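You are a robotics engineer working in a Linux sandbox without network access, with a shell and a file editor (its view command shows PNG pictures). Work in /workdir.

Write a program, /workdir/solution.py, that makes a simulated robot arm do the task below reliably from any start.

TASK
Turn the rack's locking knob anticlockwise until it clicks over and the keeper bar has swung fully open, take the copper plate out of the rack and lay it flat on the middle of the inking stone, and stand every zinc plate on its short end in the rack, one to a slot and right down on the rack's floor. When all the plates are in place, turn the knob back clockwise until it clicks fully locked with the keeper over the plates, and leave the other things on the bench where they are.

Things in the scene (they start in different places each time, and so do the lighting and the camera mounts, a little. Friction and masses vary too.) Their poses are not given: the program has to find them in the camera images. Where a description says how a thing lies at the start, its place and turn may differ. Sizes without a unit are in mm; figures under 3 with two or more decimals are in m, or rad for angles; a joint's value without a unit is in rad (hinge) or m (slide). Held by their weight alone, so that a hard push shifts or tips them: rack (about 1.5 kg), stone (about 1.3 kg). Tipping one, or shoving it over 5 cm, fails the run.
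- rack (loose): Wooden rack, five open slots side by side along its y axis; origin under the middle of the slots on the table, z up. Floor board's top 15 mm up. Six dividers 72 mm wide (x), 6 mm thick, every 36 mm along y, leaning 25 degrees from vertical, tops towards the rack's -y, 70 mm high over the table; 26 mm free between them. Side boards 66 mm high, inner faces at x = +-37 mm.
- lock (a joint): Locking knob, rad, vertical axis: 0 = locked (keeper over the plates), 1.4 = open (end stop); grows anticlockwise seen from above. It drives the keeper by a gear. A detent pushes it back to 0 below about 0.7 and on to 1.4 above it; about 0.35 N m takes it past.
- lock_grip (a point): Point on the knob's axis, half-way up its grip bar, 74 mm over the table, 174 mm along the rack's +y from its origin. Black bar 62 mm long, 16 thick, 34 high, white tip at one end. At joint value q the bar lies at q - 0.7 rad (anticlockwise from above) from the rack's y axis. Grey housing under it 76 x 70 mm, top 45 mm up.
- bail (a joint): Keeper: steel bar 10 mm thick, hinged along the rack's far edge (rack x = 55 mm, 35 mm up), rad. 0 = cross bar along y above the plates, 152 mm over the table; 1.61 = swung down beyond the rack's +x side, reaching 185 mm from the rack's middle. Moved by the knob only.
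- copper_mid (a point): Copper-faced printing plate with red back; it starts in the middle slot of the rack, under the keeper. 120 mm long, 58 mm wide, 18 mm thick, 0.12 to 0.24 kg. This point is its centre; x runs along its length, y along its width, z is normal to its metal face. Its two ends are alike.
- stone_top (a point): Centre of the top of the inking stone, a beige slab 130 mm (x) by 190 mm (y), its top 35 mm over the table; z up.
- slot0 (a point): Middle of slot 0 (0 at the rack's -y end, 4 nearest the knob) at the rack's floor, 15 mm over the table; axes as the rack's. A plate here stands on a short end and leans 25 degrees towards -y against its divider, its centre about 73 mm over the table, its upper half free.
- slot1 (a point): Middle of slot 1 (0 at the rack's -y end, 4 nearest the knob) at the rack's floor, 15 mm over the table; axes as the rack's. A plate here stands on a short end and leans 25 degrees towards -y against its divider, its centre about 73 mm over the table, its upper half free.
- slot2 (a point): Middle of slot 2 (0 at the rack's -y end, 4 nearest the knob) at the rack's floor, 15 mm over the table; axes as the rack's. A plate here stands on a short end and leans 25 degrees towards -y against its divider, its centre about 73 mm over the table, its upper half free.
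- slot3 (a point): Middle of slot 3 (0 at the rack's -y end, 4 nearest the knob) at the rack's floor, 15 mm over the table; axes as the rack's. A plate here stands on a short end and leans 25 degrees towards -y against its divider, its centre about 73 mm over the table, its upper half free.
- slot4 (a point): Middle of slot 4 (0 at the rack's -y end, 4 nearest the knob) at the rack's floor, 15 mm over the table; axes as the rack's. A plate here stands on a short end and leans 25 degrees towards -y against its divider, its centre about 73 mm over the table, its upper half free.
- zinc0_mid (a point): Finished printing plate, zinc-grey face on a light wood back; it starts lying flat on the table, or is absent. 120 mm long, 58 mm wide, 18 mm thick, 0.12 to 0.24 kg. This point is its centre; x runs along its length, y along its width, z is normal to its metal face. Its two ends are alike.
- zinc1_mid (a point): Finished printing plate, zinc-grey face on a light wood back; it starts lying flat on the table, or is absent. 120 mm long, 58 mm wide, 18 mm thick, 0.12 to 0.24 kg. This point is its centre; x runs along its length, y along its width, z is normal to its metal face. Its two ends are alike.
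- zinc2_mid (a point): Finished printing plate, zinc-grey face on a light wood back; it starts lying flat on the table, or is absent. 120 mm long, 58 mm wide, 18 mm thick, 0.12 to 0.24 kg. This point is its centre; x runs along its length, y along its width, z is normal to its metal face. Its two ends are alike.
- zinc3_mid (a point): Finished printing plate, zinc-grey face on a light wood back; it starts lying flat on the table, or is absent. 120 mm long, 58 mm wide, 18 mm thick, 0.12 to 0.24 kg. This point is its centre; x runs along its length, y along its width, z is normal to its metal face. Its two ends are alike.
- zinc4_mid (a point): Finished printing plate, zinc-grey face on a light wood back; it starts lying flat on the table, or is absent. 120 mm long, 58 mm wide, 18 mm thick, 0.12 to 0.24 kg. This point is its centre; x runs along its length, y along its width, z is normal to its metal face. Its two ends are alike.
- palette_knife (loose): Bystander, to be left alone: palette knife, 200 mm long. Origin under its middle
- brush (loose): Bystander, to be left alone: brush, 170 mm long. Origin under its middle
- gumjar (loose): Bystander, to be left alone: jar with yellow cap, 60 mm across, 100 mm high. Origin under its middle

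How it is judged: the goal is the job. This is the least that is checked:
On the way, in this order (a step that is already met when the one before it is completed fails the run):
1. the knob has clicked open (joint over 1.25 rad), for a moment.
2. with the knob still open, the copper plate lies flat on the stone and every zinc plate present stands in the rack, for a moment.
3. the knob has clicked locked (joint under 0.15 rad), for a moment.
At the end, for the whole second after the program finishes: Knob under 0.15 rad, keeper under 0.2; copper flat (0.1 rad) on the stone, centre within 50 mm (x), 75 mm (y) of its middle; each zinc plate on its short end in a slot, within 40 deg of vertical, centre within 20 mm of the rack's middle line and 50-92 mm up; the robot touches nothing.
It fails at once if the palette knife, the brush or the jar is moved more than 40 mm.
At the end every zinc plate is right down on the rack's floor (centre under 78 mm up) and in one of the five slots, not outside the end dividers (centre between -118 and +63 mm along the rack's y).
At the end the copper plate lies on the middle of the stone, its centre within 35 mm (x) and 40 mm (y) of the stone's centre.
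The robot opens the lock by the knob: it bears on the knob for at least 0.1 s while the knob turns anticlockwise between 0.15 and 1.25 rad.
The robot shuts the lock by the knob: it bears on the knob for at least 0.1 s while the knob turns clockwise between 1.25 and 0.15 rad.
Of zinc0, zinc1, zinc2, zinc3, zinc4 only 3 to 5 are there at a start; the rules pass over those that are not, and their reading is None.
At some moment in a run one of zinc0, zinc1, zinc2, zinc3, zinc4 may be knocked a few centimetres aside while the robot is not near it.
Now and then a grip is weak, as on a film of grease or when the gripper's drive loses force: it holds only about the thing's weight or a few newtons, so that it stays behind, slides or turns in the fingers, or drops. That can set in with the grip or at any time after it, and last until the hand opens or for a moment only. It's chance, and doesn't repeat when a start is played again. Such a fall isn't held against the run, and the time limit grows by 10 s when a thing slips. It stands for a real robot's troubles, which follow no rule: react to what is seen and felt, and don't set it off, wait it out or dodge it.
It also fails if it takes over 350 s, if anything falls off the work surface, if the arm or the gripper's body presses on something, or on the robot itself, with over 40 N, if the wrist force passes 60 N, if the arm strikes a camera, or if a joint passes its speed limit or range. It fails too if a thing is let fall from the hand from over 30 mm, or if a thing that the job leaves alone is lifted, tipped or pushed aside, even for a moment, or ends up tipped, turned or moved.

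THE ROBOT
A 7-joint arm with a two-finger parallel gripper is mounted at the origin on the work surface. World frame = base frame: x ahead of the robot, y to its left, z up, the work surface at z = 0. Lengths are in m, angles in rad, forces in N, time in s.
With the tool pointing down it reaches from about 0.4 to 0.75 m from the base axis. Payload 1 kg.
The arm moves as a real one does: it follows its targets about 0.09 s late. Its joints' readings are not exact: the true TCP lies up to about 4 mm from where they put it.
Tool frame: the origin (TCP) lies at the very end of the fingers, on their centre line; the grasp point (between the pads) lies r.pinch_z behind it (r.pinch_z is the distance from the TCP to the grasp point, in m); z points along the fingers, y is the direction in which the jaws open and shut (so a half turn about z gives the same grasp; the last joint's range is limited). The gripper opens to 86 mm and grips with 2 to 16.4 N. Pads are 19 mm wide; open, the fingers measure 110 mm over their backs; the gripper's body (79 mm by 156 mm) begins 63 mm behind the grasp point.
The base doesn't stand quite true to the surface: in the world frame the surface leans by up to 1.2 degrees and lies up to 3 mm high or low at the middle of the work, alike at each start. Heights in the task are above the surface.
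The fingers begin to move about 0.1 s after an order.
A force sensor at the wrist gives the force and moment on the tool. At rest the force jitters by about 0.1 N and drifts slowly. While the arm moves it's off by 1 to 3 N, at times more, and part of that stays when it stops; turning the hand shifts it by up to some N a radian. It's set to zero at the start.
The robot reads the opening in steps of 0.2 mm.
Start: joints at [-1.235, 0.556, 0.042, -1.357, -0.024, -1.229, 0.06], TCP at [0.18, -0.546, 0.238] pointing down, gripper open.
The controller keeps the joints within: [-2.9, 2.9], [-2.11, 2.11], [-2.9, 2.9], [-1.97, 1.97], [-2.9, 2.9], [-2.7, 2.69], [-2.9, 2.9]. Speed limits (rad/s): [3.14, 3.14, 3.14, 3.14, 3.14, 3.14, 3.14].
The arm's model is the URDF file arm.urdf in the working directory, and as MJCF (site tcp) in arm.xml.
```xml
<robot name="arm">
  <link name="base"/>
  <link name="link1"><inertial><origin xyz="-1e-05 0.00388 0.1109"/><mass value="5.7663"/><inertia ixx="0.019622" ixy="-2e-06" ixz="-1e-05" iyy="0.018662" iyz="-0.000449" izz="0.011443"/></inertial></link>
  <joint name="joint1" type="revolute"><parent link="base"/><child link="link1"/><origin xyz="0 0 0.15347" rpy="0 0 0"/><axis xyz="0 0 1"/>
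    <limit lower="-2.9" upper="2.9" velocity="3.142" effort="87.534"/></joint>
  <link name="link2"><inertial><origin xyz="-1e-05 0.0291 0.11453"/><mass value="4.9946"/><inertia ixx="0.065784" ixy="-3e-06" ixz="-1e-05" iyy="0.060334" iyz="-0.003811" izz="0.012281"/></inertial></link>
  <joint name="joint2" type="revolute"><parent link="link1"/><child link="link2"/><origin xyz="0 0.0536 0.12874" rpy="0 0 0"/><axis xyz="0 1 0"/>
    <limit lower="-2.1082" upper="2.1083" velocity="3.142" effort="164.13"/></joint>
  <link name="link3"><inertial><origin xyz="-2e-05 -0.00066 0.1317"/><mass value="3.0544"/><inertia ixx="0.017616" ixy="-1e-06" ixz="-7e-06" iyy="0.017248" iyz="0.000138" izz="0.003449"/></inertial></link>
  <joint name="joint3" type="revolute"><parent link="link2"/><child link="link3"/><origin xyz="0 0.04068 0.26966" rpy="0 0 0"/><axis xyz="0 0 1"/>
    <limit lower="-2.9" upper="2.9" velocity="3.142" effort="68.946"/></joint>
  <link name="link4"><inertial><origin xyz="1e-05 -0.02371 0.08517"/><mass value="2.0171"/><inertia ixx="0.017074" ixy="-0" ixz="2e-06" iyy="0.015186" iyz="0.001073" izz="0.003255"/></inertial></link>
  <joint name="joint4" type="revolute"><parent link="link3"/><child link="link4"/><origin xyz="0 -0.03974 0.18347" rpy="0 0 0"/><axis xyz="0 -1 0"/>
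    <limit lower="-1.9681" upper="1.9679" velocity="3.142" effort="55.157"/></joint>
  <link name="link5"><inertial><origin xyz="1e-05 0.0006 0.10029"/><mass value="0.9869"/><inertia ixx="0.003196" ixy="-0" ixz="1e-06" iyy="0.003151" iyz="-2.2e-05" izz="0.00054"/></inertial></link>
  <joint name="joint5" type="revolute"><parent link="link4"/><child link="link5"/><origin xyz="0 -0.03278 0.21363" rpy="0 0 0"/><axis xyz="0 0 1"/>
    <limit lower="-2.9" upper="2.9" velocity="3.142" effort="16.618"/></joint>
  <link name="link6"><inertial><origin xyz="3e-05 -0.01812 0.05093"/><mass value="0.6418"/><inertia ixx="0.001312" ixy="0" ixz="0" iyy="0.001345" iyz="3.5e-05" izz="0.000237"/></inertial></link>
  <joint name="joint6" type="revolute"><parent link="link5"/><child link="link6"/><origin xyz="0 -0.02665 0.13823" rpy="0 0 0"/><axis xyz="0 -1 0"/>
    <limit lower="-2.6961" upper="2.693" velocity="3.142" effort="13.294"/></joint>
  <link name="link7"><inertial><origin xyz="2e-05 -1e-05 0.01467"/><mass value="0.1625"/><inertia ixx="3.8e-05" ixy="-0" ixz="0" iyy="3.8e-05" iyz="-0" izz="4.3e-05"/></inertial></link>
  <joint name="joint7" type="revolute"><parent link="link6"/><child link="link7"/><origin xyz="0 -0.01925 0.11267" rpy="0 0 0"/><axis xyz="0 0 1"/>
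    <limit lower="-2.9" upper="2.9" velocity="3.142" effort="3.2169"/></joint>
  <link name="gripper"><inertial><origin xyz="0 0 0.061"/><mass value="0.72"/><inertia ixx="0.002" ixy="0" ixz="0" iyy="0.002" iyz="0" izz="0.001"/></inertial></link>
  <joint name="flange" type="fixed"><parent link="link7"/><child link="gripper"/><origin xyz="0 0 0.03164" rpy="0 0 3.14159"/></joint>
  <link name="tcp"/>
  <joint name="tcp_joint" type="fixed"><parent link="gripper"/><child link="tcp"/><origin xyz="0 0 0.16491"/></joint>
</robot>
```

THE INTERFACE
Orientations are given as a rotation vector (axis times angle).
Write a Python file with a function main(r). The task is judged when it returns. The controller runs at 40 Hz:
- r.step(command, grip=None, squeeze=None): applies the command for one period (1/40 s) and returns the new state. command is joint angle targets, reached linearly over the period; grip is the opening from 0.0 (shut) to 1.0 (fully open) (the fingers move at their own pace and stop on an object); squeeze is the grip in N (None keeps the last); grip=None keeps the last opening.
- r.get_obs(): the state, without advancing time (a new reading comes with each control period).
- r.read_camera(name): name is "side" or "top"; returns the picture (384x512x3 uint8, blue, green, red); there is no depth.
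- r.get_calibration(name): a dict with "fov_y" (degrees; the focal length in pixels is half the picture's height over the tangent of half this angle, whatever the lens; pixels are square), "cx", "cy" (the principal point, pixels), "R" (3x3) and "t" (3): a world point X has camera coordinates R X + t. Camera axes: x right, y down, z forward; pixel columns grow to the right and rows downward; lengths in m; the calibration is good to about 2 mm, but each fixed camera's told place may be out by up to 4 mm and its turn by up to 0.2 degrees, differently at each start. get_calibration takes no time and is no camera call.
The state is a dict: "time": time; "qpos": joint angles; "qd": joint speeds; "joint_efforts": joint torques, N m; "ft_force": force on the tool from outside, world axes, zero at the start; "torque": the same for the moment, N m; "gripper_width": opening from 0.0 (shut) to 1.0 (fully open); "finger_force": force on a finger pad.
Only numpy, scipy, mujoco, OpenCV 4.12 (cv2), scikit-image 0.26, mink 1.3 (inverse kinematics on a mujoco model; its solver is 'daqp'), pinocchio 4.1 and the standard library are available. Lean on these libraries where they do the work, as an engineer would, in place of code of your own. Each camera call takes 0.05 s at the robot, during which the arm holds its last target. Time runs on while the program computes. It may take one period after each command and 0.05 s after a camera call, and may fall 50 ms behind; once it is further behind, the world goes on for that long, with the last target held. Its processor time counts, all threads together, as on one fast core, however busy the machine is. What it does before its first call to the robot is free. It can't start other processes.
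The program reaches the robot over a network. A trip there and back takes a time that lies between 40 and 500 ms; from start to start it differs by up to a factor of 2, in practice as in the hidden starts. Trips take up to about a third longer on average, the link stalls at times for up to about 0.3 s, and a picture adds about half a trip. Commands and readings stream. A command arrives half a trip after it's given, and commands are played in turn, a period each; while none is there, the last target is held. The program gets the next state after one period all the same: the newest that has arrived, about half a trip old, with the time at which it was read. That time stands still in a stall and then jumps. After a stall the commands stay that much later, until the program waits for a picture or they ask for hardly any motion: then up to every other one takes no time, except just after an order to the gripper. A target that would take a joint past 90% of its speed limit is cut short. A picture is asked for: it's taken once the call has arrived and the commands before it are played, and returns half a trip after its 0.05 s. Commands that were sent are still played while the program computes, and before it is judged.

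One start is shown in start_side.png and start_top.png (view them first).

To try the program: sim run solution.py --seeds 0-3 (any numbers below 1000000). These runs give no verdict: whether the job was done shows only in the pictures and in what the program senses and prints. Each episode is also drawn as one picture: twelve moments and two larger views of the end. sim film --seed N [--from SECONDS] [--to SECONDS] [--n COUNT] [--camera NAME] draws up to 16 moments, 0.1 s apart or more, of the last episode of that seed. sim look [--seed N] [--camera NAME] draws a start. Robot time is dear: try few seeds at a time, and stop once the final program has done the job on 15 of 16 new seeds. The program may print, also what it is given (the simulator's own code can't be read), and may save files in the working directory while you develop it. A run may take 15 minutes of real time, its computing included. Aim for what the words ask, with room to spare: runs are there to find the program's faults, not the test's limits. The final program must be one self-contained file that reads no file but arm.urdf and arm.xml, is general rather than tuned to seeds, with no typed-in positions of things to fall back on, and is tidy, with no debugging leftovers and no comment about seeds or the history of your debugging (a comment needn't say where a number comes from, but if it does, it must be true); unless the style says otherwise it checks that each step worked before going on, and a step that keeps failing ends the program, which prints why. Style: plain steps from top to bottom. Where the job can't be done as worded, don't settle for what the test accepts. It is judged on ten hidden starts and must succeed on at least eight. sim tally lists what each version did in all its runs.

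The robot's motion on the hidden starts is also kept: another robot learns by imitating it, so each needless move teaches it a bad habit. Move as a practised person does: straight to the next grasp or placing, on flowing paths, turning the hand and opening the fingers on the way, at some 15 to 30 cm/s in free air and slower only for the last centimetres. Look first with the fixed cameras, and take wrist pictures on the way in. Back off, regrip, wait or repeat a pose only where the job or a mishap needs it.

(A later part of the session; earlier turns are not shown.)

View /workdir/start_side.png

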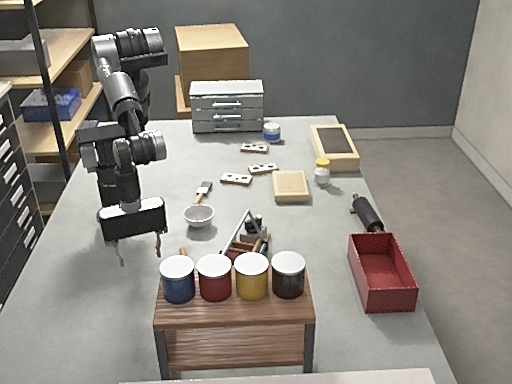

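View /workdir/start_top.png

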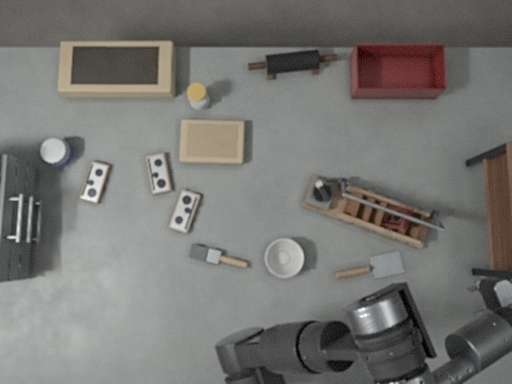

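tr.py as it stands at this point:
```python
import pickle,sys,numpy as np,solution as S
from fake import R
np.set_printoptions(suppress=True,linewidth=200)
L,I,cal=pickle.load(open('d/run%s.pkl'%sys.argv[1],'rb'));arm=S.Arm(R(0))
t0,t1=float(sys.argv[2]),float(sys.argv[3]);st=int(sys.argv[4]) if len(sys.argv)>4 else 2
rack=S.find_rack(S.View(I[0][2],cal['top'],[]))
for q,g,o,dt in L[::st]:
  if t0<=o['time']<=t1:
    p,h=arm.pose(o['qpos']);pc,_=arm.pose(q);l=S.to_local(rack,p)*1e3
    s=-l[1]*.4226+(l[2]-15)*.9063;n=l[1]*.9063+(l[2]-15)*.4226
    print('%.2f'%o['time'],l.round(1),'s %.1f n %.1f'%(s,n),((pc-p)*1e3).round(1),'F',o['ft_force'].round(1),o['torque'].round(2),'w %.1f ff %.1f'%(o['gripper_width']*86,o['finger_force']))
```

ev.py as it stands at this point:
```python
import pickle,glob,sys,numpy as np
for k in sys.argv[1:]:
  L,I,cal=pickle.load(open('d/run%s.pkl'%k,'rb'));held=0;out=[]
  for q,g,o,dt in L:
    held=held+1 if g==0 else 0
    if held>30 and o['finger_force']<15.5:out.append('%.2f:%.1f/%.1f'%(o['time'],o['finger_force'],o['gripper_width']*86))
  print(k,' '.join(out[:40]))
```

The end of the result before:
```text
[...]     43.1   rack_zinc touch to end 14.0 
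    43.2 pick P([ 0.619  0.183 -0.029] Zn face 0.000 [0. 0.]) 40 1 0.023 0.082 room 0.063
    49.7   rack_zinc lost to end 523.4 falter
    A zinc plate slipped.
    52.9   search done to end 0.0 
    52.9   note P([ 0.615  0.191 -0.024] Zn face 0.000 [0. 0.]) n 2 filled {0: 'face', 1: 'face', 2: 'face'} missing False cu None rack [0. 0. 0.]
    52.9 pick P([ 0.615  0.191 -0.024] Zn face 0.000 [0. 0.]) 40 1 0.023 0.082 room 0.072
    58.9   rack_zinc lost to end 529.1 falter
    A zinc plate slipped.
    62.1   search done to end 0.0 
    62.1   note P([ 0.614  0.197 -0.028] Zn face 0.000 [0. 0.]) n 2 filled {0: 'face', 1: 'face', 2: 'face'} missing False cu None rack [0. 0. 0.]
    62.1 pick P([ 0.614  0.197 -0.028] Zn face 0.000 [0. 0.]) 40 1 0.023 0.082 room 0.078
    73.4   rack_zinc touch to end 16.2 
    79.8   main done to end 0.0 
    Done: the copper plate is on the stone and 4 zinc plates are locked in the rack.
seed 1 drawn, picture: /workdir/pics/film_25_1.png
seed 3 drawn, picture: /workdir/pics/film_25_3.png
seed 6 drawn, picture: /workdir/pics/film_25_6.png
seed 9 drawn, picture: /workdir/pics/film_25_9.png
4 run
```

```bash
cd /workdir; python tr.py 233629 3.9 6.2 5; echo; python tr.py 233629 42.3 43.6 2; echo;  python tr.py 233629 12.2 13.2 3;echo; python ev.py 196405 148967 233629; python tr.py 196405 47.2 49.7 3; python - <<'E'
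import pickle,cv2,numpy as np,solution as S
T=[]
L,I,cal=pickle.load(open('d/run233629.pkl','rb'))
for i in (0,1,3,5,7,-3):
  T.append(cv2.resize(I[i][2][150:260,270:450],None,fx=3.5,fy=3.5,interpolation=2))
  v=S.View(I[i][2],cal['top'],[])
  if i==0:r=S.find_rack(v);print(r)
  print(i,((S.refine(v,r,S.SIDE_BOARDS+S.SLOT_END)-r)*1e3).round(1),((S.refine(v,r,S.SIDE_BOARDS+S.KNOB_END+[S.white_tip(1.4 if i else 0)])-r)*1e3).round(1))
L,I,cal=pickle.load(open('d/run196405.pkl','rb'))
for i in (8,9,10):T.append(cv2.resize(I[i][2][80:190,120:300],None,fx=3.5,fy=3.5,interpolation=2))
cv2.imwrite('d/z.png',np.vstack([np.hstack(T[i:i+3]) for i in(0,3,6)]))
E
```

View /workdir/d/z.png

```text
3.90 [ 10.7 184.8  78. ] s -21.0 n 194.1 [-1.1  0.7  0. ] F [-1.6 -3.8 -2.3] [-0.48 -0.39  0.05] w 33.2 ff 2.0
4.03 [  9.2 184.6  78.1] s -20.8 n 193.9 [ 0.5  0.9 -0.1] F [-4.  -2.2  0.5] [-0.27  0.03 -0.05] w 16.2 ff 16.2
4.15 [  9.2 184.6  78.1] s -20.8 n 194.0 [ 0.4  1.  -0.1] F [-3.4 -1.8  2.3] [-0.25  0.08 -0.01] w 16.2 ff 16.2
4.28 [  9.2 184.6  78.1] s -20.8 n 193.9 [-0.3  1.4 -0.1] F [-3.7 -1.1  3.6] [-0.15  0.15 -0.03] w 16.2 ff 16.2
4.40 [  9.2 184.6  78.1] s -20.8 n 193.9 [-1.6  2.3 -0.2] F [-3.6 -0.7  3.4] [-0.04  0.11 -0.02] w 16.2 ff 16.2
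4.53 [  9.1 184.8  78. ] s -21.0 n 194.1 [-3.   2.8 -0.1] F [-3.1  0.7  9.9] [-0.08  0.26 -0.19] w 16.0 ff 16.3
4.66 [  8.  185.6  77.9] s -21.4 n 194.8 [-3.1  2.6 -0. ] F [-3.7  0.4 16.2] [-0.32  0.58 -0.27] w 16.0 ff 16.4
4.78 [  6.4 186.5  77.8] s -21.9 n 195.6 [-2.9  2.   0.1] F [-3.5  1.8 16.3] [ 0.03  0.51 -0.39] w 16.2 ff 16.5
4.90 [  5.  187.3  77.7] s -22.3 n 196.2 [-2.8  1.5  0.2] F [-3.7  1.6 14.3] [-0.03  0.53 -0.44] w 16.4 ff 16.6
5.03 [  3.5 187.9  77.6] s -22.7 n 196.7 [-2.7  1.   0.4] F [-3.2  2.  15. ] [ 0.07  0.43 -0.42] w 16.6 ff 16.7
5.15 [  1.9 188.4  77.6] s -22.9 n 197.2 [-2.6  0.4  0.4] F [-3.   0.9 10.3] [-0.05  0.45 -0.43] w 16.8 ff 16.8
5.28 [  0.1 188.9  77.5] s -23.2 n 197.6 [-2.5 -0.1  0.5] F [-2.7  1.4 12. ] [ 0.05  0.46 -0.4 ] w 17.0 ff 16.8
5.40 [ -2.  189.4  77.4] s -23.5 n 198.0 [-2.1 -1.   0.6] F [-4.6 -0.3 13.1] [-0.23  0.78 -0.35] w 17.0 ff 16.5
5.53 [ -4.7 189.5  77.2] s -23.7 n 198.0 [-1.3 -1.7  0.8] F [-5.1  2.3 16.6] [ 0.22  0.92 -0.24] w 16.8 ff 16.3
5.65 [ -7.6 188.4  76.9] s -23.5 n 196.9 [-0.3 -1.6  1. ] F [-4.4  2.7 12. ] [0.34 0.64 0.05] w 16.0 ff 16.4
5.78 [ -7.4 187.   76.8] s -23.0 n 195.6 [-1.8 -1.1  1.1] F [-2.   0.5 10.8] [-0.12  0.26  0.24] w 16.2 ff 16.4
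5.90 [ -9.9 185.8  76.7] s -22.6 n 194.5 [ 0.2 -0.3  1.3] F [-2.6  0.  11. ] [-0.21  0.32  0.2 ] w 16.2 ff 16.4
6.03 [-12.1 184.4  76.5] s -22.1 n 193.1 [2.5 1.1 1.5] F [-1.4 -0.5 12.4] [-0.15  0.24  0.13] w 16.0 ff 16.4

42.33 [  1.7 -48.1 159.1] s 150.9 n 17.4 [ -0.9   0.1 -24.8] F [-0.6  1.2  0.4] [ 0.51  0.05 -0.03] w 58.3 ff 16.3
42.38 [  1.6 -48.9 156.3] s 148.7 n 15.4 [ -0.8   2.6 -25.6] F [-1.   1.2  0.3] [ 0.53  0.03 -0.02] w 58.3 ff 16.3
42.42 [  1.6 -49.5 153.4] s 146.4 n 13.6 [ -0.9   5.  -26.4] F [-1.   1.4  0.1] [ 0.54  0.02 -0.02] w 58.3 ff 16.3
42.47 [  1.5 -50.1 151.2] s 144.6 n 12.1 [ -0.9   7.3 -27.8] F [-0.7  1.1  0. ] [ 0.54  0.02 -0.01] w 58.3 ff 16.3
42.52 [  1.2 -50.8 148.1] s 142.1 n 10.2 [ -0.7   9.8 -28.3] F [-0.5  1.4  0.4] [ 0.52  0.02 -0.02] w 58.3 ff 16.3
42.57 [  0.9 -51.1 145.9] s 140.2 n 9.0 [ -0.5  11.9 -29.7] F [-1.1  1.6  0.6] [ 0.52  0.04 -0.02] w 58.3 ff 16.3
42.62 [  0.8 -51.1 143.1] s 137.7 n 7.8 [ -0.3  13.7 -30.4] F [-1.1  1.1  0.4] [ 0.5   0.04 -0.03] w 58.3 ff 16.3
42.67 [  0.7 -51.1 140.5] s 135.3 n 6.7 [ -0.2  15.3 -31. ] F [-1.8 -0.1  5.2] [-0.32 -0.1  -0.14] w 58.3 ff 16.3
42.72 [  0.8 -52.2 139.6] s 135.0 n 5.3 [ -0.3  15.  -27.6] F [-1.3 -1.4  9.1] [-0.63  0.06 -0.13] w 58.3 ff 16.3
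42.77 [ -0.4 -53.3 137.9] s 133.9 n 3.7 [  1.1  11.5 -17.5] F [-1.9 -4.2 13.2] [-1.54  0.07 -0.13] w 58.1 ff 16.4
42.83 [ -0.6 -54.1 136.6] s 133.1 n 2.3 [ 1.5  7.5 -6.9] F [-1.5 -6.4 16.5] [-2.25  0.06 -0.08] w 58.1 ff 16.4
42.88 [ -0.7 -54.7 135.2] s 132.0 n 1.3 [1.7 2.8 4.7] F [-1.2 -8.4 19.3] [-2.88  0.01 -0.06] w 58.1 ff 16.4
42.92 [ -0.8 -54.9 133.7] s 130.8 n 0.4 [1.8 3.1 6.7] F [-1.1 -9.8 20.5] [-3.21 -0.01 -0.04] w 58.1 ff 16.4
42.98 [ -1.  -53.7 130.1] s 127.1 n -0.0 [ 2.   2.  11.5] F [ -1.  -10.3  19.4] [-3.08  0.01 -0.05] w 58.1 ff 16.4
43.02 [ -0.9 -51.1 125.6] s 121.8 n 0.4 [ 1.8 -0.6 19. ] F [-1.5 -9.9 16.4] [-2.63  0.07 -0.09] w 58.1 ff 16.4
43.07 [ -0.6 -47.8 121. ] s 116.3 n 1.5 [ 1.5 -3.9 28.5] F [-1.2 -9.4 13. ] [-2.13 -0.07 -0.04] w 58.1 ff 16.4
43.12 [  1.4 -38.9 113.3] s 105.5 n 6.2 [ -0.5 -12.6  42.1] F [-0.6  3.5 -3.7] [ 0.62 -0.16  0.1 ] w 58.1 ff 16.4
43.17 [  1.8 -35.3 111.5] s 102.3 n 8.8 [ -1.1 -16.2  49.1] F [-0.5  3.  -5.5] [ 0.71  0.04 -0.03] w 58.1 ff 16.4
43.22 [  1.3 -39.1 117.3] s 109.3 n 7.8 [ -0.7 -12.6  45.6] F [ 0.2  3.  -2.4] [ 0.83 -0.13  0.08] w 58.1 ff 16.4
43.27 [ -2.7 -48.6 130.7] s 125.4 n 4.8 [ 3.3 -3.7 31.7] F [-0.3 -0.2  1.7] [ 0.39 -0.01 -0.01] w 58.1 ff 16.4
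43.33 [ -5.8 -53.8 137.5] s 133.8 n 3.0 [ 6.4  1.  22.5] F [-2.8 -2.1  3.3] [ 0.06  0.17 -0.12] w 58.1 ff 16.4
43.37 [ -5.3 -52.6 137.6] s 133.4 n 4.1 [ 6.  -0.6 19.9] F [-2.  -0.3  1.1] [ 0.42  0.1  -0.08] w 58.1 ff 16.4
43.42 [ -2.4 -48.8 137.3] s 131.5 n 7.4 [ 0.2 -4.2 10.1] F [-1.3  1.7 -1.8] [ 0.73  0.03 -0.02] w 58.1 ff 16.4
43.47 [  0.5 -47.1 140.9] s 134.0 n 10.6 [-5.8 -5.7 -3.3] F [-0.4  2.8 -1.6] [ 0.74 -0.05  0.04] w 58.1 ff 16.4
43.52 [  1.1 -48.6 149.3] s 142.3 n 12.7 [ -6.2  -4.4 -11.2] F [-1.4  2.2  0. ] [ 0.58 -0.02  0.02] w 58.1 ff 16.4
43.58 [  0.2 -51.1 157.1] s 150.4 n 13.8 [ -5.1  -2.3 -17.8] F [-1.6  1.   1.3] [ 0.46  0.06 -0.04] w 58.1 ff 16.4

12.20 [157.8 423.2 171.4] s -37.1 n 449.6 [  0.6  35.2 -71.1] F [-0.9 -0.3 -1.7] [-0.51 -0.    0.  ] w 57.9 ff 16.4
12.27 [160.5 435.9 159.7] s -53.0 n 456.2 [ -1.9  22.6 -70.6] F [-0.7  0.2 -3.5] [-0.52 -0.02  0.  ] w 57.9 ff 16.4
12.36 [164.2 446.1 139.5] s -75.7 n 457.0 [ -5.7  12.7 -61.5] F [ 0.6 -0.8 -3.1] [-0.57 -0.11 -0.08] w 57.9 ff 16.4
12.43 [162.8 449.3 121. ] s -93.9 n 452.0 [ -4.4   9.8 -52.3] F [-0.5 -1.7 -4.2] [-0.69 -0.03  0.01] w 57.9 ff 16.4
12.50 [161.7 450.5 107.7] s -106.4 n 447.5 [ -3.6   8.8 -44.6] F [-1.4 -1.8 -3.5] [-0.76 -0.02  0.02] w 57.9 ff 16.4
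12.58 [161.8 453.8  95. ] s -119.3 n 445.1 [ -3.7   5.7 -34.3] F [-0.1 -1.2 -3.4] [-0.67 -0.06 -0.01] w 57.9 ff 16.4
12.66 [160.9 457.   83.4] s -131.1 n 443.1 [ -2.9   2.7 -24. ] F [-0.5 -1.3 -2.8] [-0.64 -0.05 -0.  ] w 57.9 ff 16.4
12.72 [159.6 458.2  73.1] s -141.0 n 439.8 [ -1.6   1.6 -15. ] F [-0.9 -2.  -3.6] [-0.71 -0.05 -0.01] w 57.9 ff 16.4
12.80 [158.  459.   64.6] s -149.0 n 437.0 [-0.1  1.  -7.9] F [-0.6 -1.8 -4.4] [-0.75 -0.04  0.01] w 57.9 ff 16.4
12.88 [157.7 460.3  61.1] s -152.8 n 436.7 [ 0.3 -0.3 -5.7] F [-0.5 -1.4 -3.9] [-0.7  -0.04  0.01] w 57.9 ff 16.4
12.95 [158.3 460.9  60.4] s -153.6 n 436.9 [-0.4 -0.8 -6.4] F [-0.4 -1.2 -3. ] [-0.65 -0.06 -0.01] w 57.9 ff 16.4
13.03 [158.5 460.6  59.3] s -154.5 n 436.2 [-0.6 -0.6 -6.6] F [-0.7 -1.4 -3.1] [-0.67 -0.04  0.01] w 57.9 ff 16.4
13.10 [158.6 460.4  58.6] s -155.1 n 435.7 [-0.7 -0.4 -7.2] F [-1.2 -1.7 -0.8] [-0.41  0.03  0.08] w 57.9 ff 16.4
13.18 [158.6 460.4  58.4] s -155.2 n 435.6 [-0.4 -0.2 -5.3] F [-2.5 -3.1  4.6] [0.01 0.13 0.19] w 57.9 ff 16.4

196405 49.44:0.0/42.7 49.46:0.0/36.7 49.49:0.0/24.4 49.52:0.0/15.4 49.54:0.0/9.2 49.57:0.0/5.5 49.59:0.0/3.1 49.62:0.0/2.0 49.64:0.0/1.2 49.67:0.0/0.6 49.69:0.0/0.4 58.66:0.0/42.1 58.68:0.0/33.0 58.71:0.0/23.8 58.73:0.0/14.8 58.76:0.0/8.8 58.78:0.0/5.3 58.80:0.0/3.7 58.83:0.0/1.8 58.86:0.0/1.2 58.88:0.0/0.6 58.91:0.0/0.4
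148967 
233629 
47.24 [168.3 461.7 143.5] s -78.6 n 472.7 [  5.8  36.  -30.7] F [-3.2 -1.7  0.3] [ 0.08  0.32 -0.07] w 81.9 ff 0.0
47.32 [168.9 474.2 140.9] s -86.3 n 483.0 [  5.1  28.2 -46.9] F [-3.5 -1.4  0.4] [ 0.07  0.32 -0.06] w 81.9 ff 0.0
47.39 [169.4 486.2 133.9] s -97.7 n 490.9 [  4.   17.  -59.4] F [-4.1 -1.   0.3] [ 0.08  0.33 -0.04] w 81.9 ff 0.0
47.47 [170.5 494.7 123.3] s -110.9 n 494.1 [  1.9   7.3 -64.8] F [-2.6 -1.1  1.3] [ 0.07  0.33 -0.03] w 81.9 ff 0.0
47.54 [172.1 499.3 107.9] s -126.8 n 491.8 [ -0.6   1.2 -61. ] F [-2.6 -2.9  1.8] [ 0.01  0.3  -0.08] w 81.9 ff 0.0
47.62 [171.1 505.5  87.5] s -147.9 n 488.7 [ -0.6  -6.  -47.6] F [-3.6 -0.7  0.2] [ 0.07  0.41 -0.02] w 81.9 ff 0.0
47.69 [170.6 507.7  68.7] s -165.9 n 482.9 [ -0.4  -8.4 -32.7] F [-3.6 -0.1 -0.4] [ 0.09  0.41 -0.01] w 81.9 ff 0.0
47.76 [170.7 505.2  56.2] s -176.2 n 475.3 [ -0.5  -5.7 -23.3] F [-3.2 -0.7 -0.7] [ 0.03  0.41 -0.07] w 81.9 ff 0.0
47.84 [171.  503.6  46. ] s -184.7 n 469.6 [ -0.8  -4.  -16.1] F [-3.1 -1.7 -0.2] [ 0.04  0.4  -0.06] w 81.9 ff 0.0
47.92 [171.3 503.4  41. ] s -189.1 n 467.2 [ -1.1  -3.6 -14.1] F [-3.  -1.2  0.1] [ 0.05  0.39 -0.05] w 81.9 ff 0.0
47.99 [171.3 502.3  37.4] s -192.0 n 464.7 [ -1.1  -2.5 -13.5] F [-2.9 -1.4  0.3] [ 0.04  0.37 -0.06] w 81.9 ff 0.0
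48.06 [171.2 501.7  34.2] s -194.6 n 462.8 [ -1.   -1.9 -13.2] F [-3.1 -0.9  0.5] [ 0.04  0.37 -0.05] w 81.9 ff 0.0
48.13 [170.9 501.4  30.4] s -198.0 n 460.9 [ -0.7  -1.6 -11.4] F [-3.3 -0.9  0. ] [ 0.05  0.38 -0.05] w 81.9 ff 0.0
48.22 [170.5 501.   26.2] s -201.6 n 458.8 [-0.4 -1.2 -8.5] F [-3.4 -1.3  0.1] [ 0.05  0.38 -0.05] w 81.9 ff 0.0
48.28 [170.4 500.7  23.2] s -204.2 n 457.2 [-0.3 -0.8 -5.7] F [-3.3 -1.3  0.4] [ 0.05  0.38 -0.05] w 81.9 ff 0.0
48.37 [170.1 500.3  19.8] s -207.0 n 455.5 [-0.  -0.4 -2.4] F [-3.2 -1.5 -0.1] [ 0.05  0.38 -0.06] w 81.9 ff 0.0
48.83 [170.  499.9  17.5] s -209.0 n 454.1 [ 0.   0.1 -0. ] F [-3.1 -1.7 -0.2] [-0.03  0.37 -0.09] w 58.1 ff 16.3
48.92 [170.  499.8  17.5] s -209.0 n 454.1 [0.1 0.3 0.5] F [-3.5 -2.1  0.3] [ 0.    0.36 -0.11] w 58.1 ff 11.5
48.99 [170.  499.8  17.5] s -209.0 n 454.1 [0.4 1.1 2.9] F [-3.3 -1.9 -0. ] [ 0.02  0.38 -0.1 ] w 58.1 ff 10.3
49.07 [170.  499.9  17.5] s -209.0 n 454.1 [1.1 2.9 9.1] F [-3.2 -1.7  0.1] [ 0.03  0.38 -0.09] w 58.1 ff 10.2
49.14 [170.1 499.9  17.5] s -209.0 n 454.1 [ 2.1  5.8 19.8] F [-3.4 -1.7 -0. ] [ 0.04  0.38 -0.1 ] w 58.1 ff 10.2
49.22 [170.  499.8  17.5] s -209.0 n 454.1 [ 3.1  9.1 35.2] F [-3.3 -2.   0.6] [-0.01  0.28 -0.11] w 58.1 ff 10.2
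49.28 [169.1 500.4  17.2] s -209.5 n 454.4 [ 4.8 11.3 54.8] F [-1.9 -1.5 -0.7] [ 0.05  0.32 -0.07] w 58.1 ff 10.2
49.37 [167.1 502.   23.4] s -204.5 n 458.5 [ 7.  10.5 69.6] F [-4.7 -2.6 -2. ] [-0.03  0.57 -0.13] w 58.1 ff 10.2
49.44 [169.6 505.7  38. ] s -192.9 n 468.0 [ 4.2  4.5 75.8] F [-3.1 -0.6 -0.5] [ 0.07  0.34 -0.03] w 42.7 ff 0.0
49.52 [169.1 507.1  54.7] s -178.3 n 476.4 [ 4.  -1.2 77.5] F [-3.5 -1.1 -1. ] [ 0.02  0.41 -0.07] w 15.4 ff 0.0
49.59 [169.6 508.9  75.2] s -160.5 n 486.6 [ 3.  -6.5 68.7] F [-2.5 -0.9 -0.1] [ 0.05  0.36 -0.03] w 3.1 ff 0.0
49.67 [169.7 508.8  96.3] s -141.3 n 495.5 [ 2.9 -8.2 52.3] F [-3.5 -0.6  0. ] [ 0.06  0.36 -0.02] w 0.6 ff 0.0
[ 0.43694992 -0.32074613  0.01034525]
0 [-0.6  0.1 -1.3] [-0.6 -0.2 -2.5]
1 [-2.   3.2 16. ] [-2.1 -1.  17.1]
3 [-2.2  3.3 14.2] [-2.1  2.6 11.8]
5 [-2.2  3.  16.7] [-2.1  2.7 12.3]
7 [-2.   4.2 21.5] [-1.9  4.1 14.1]
-3 [-2.1  2.2 12.3] [-2.  -1.3 16.8]
```

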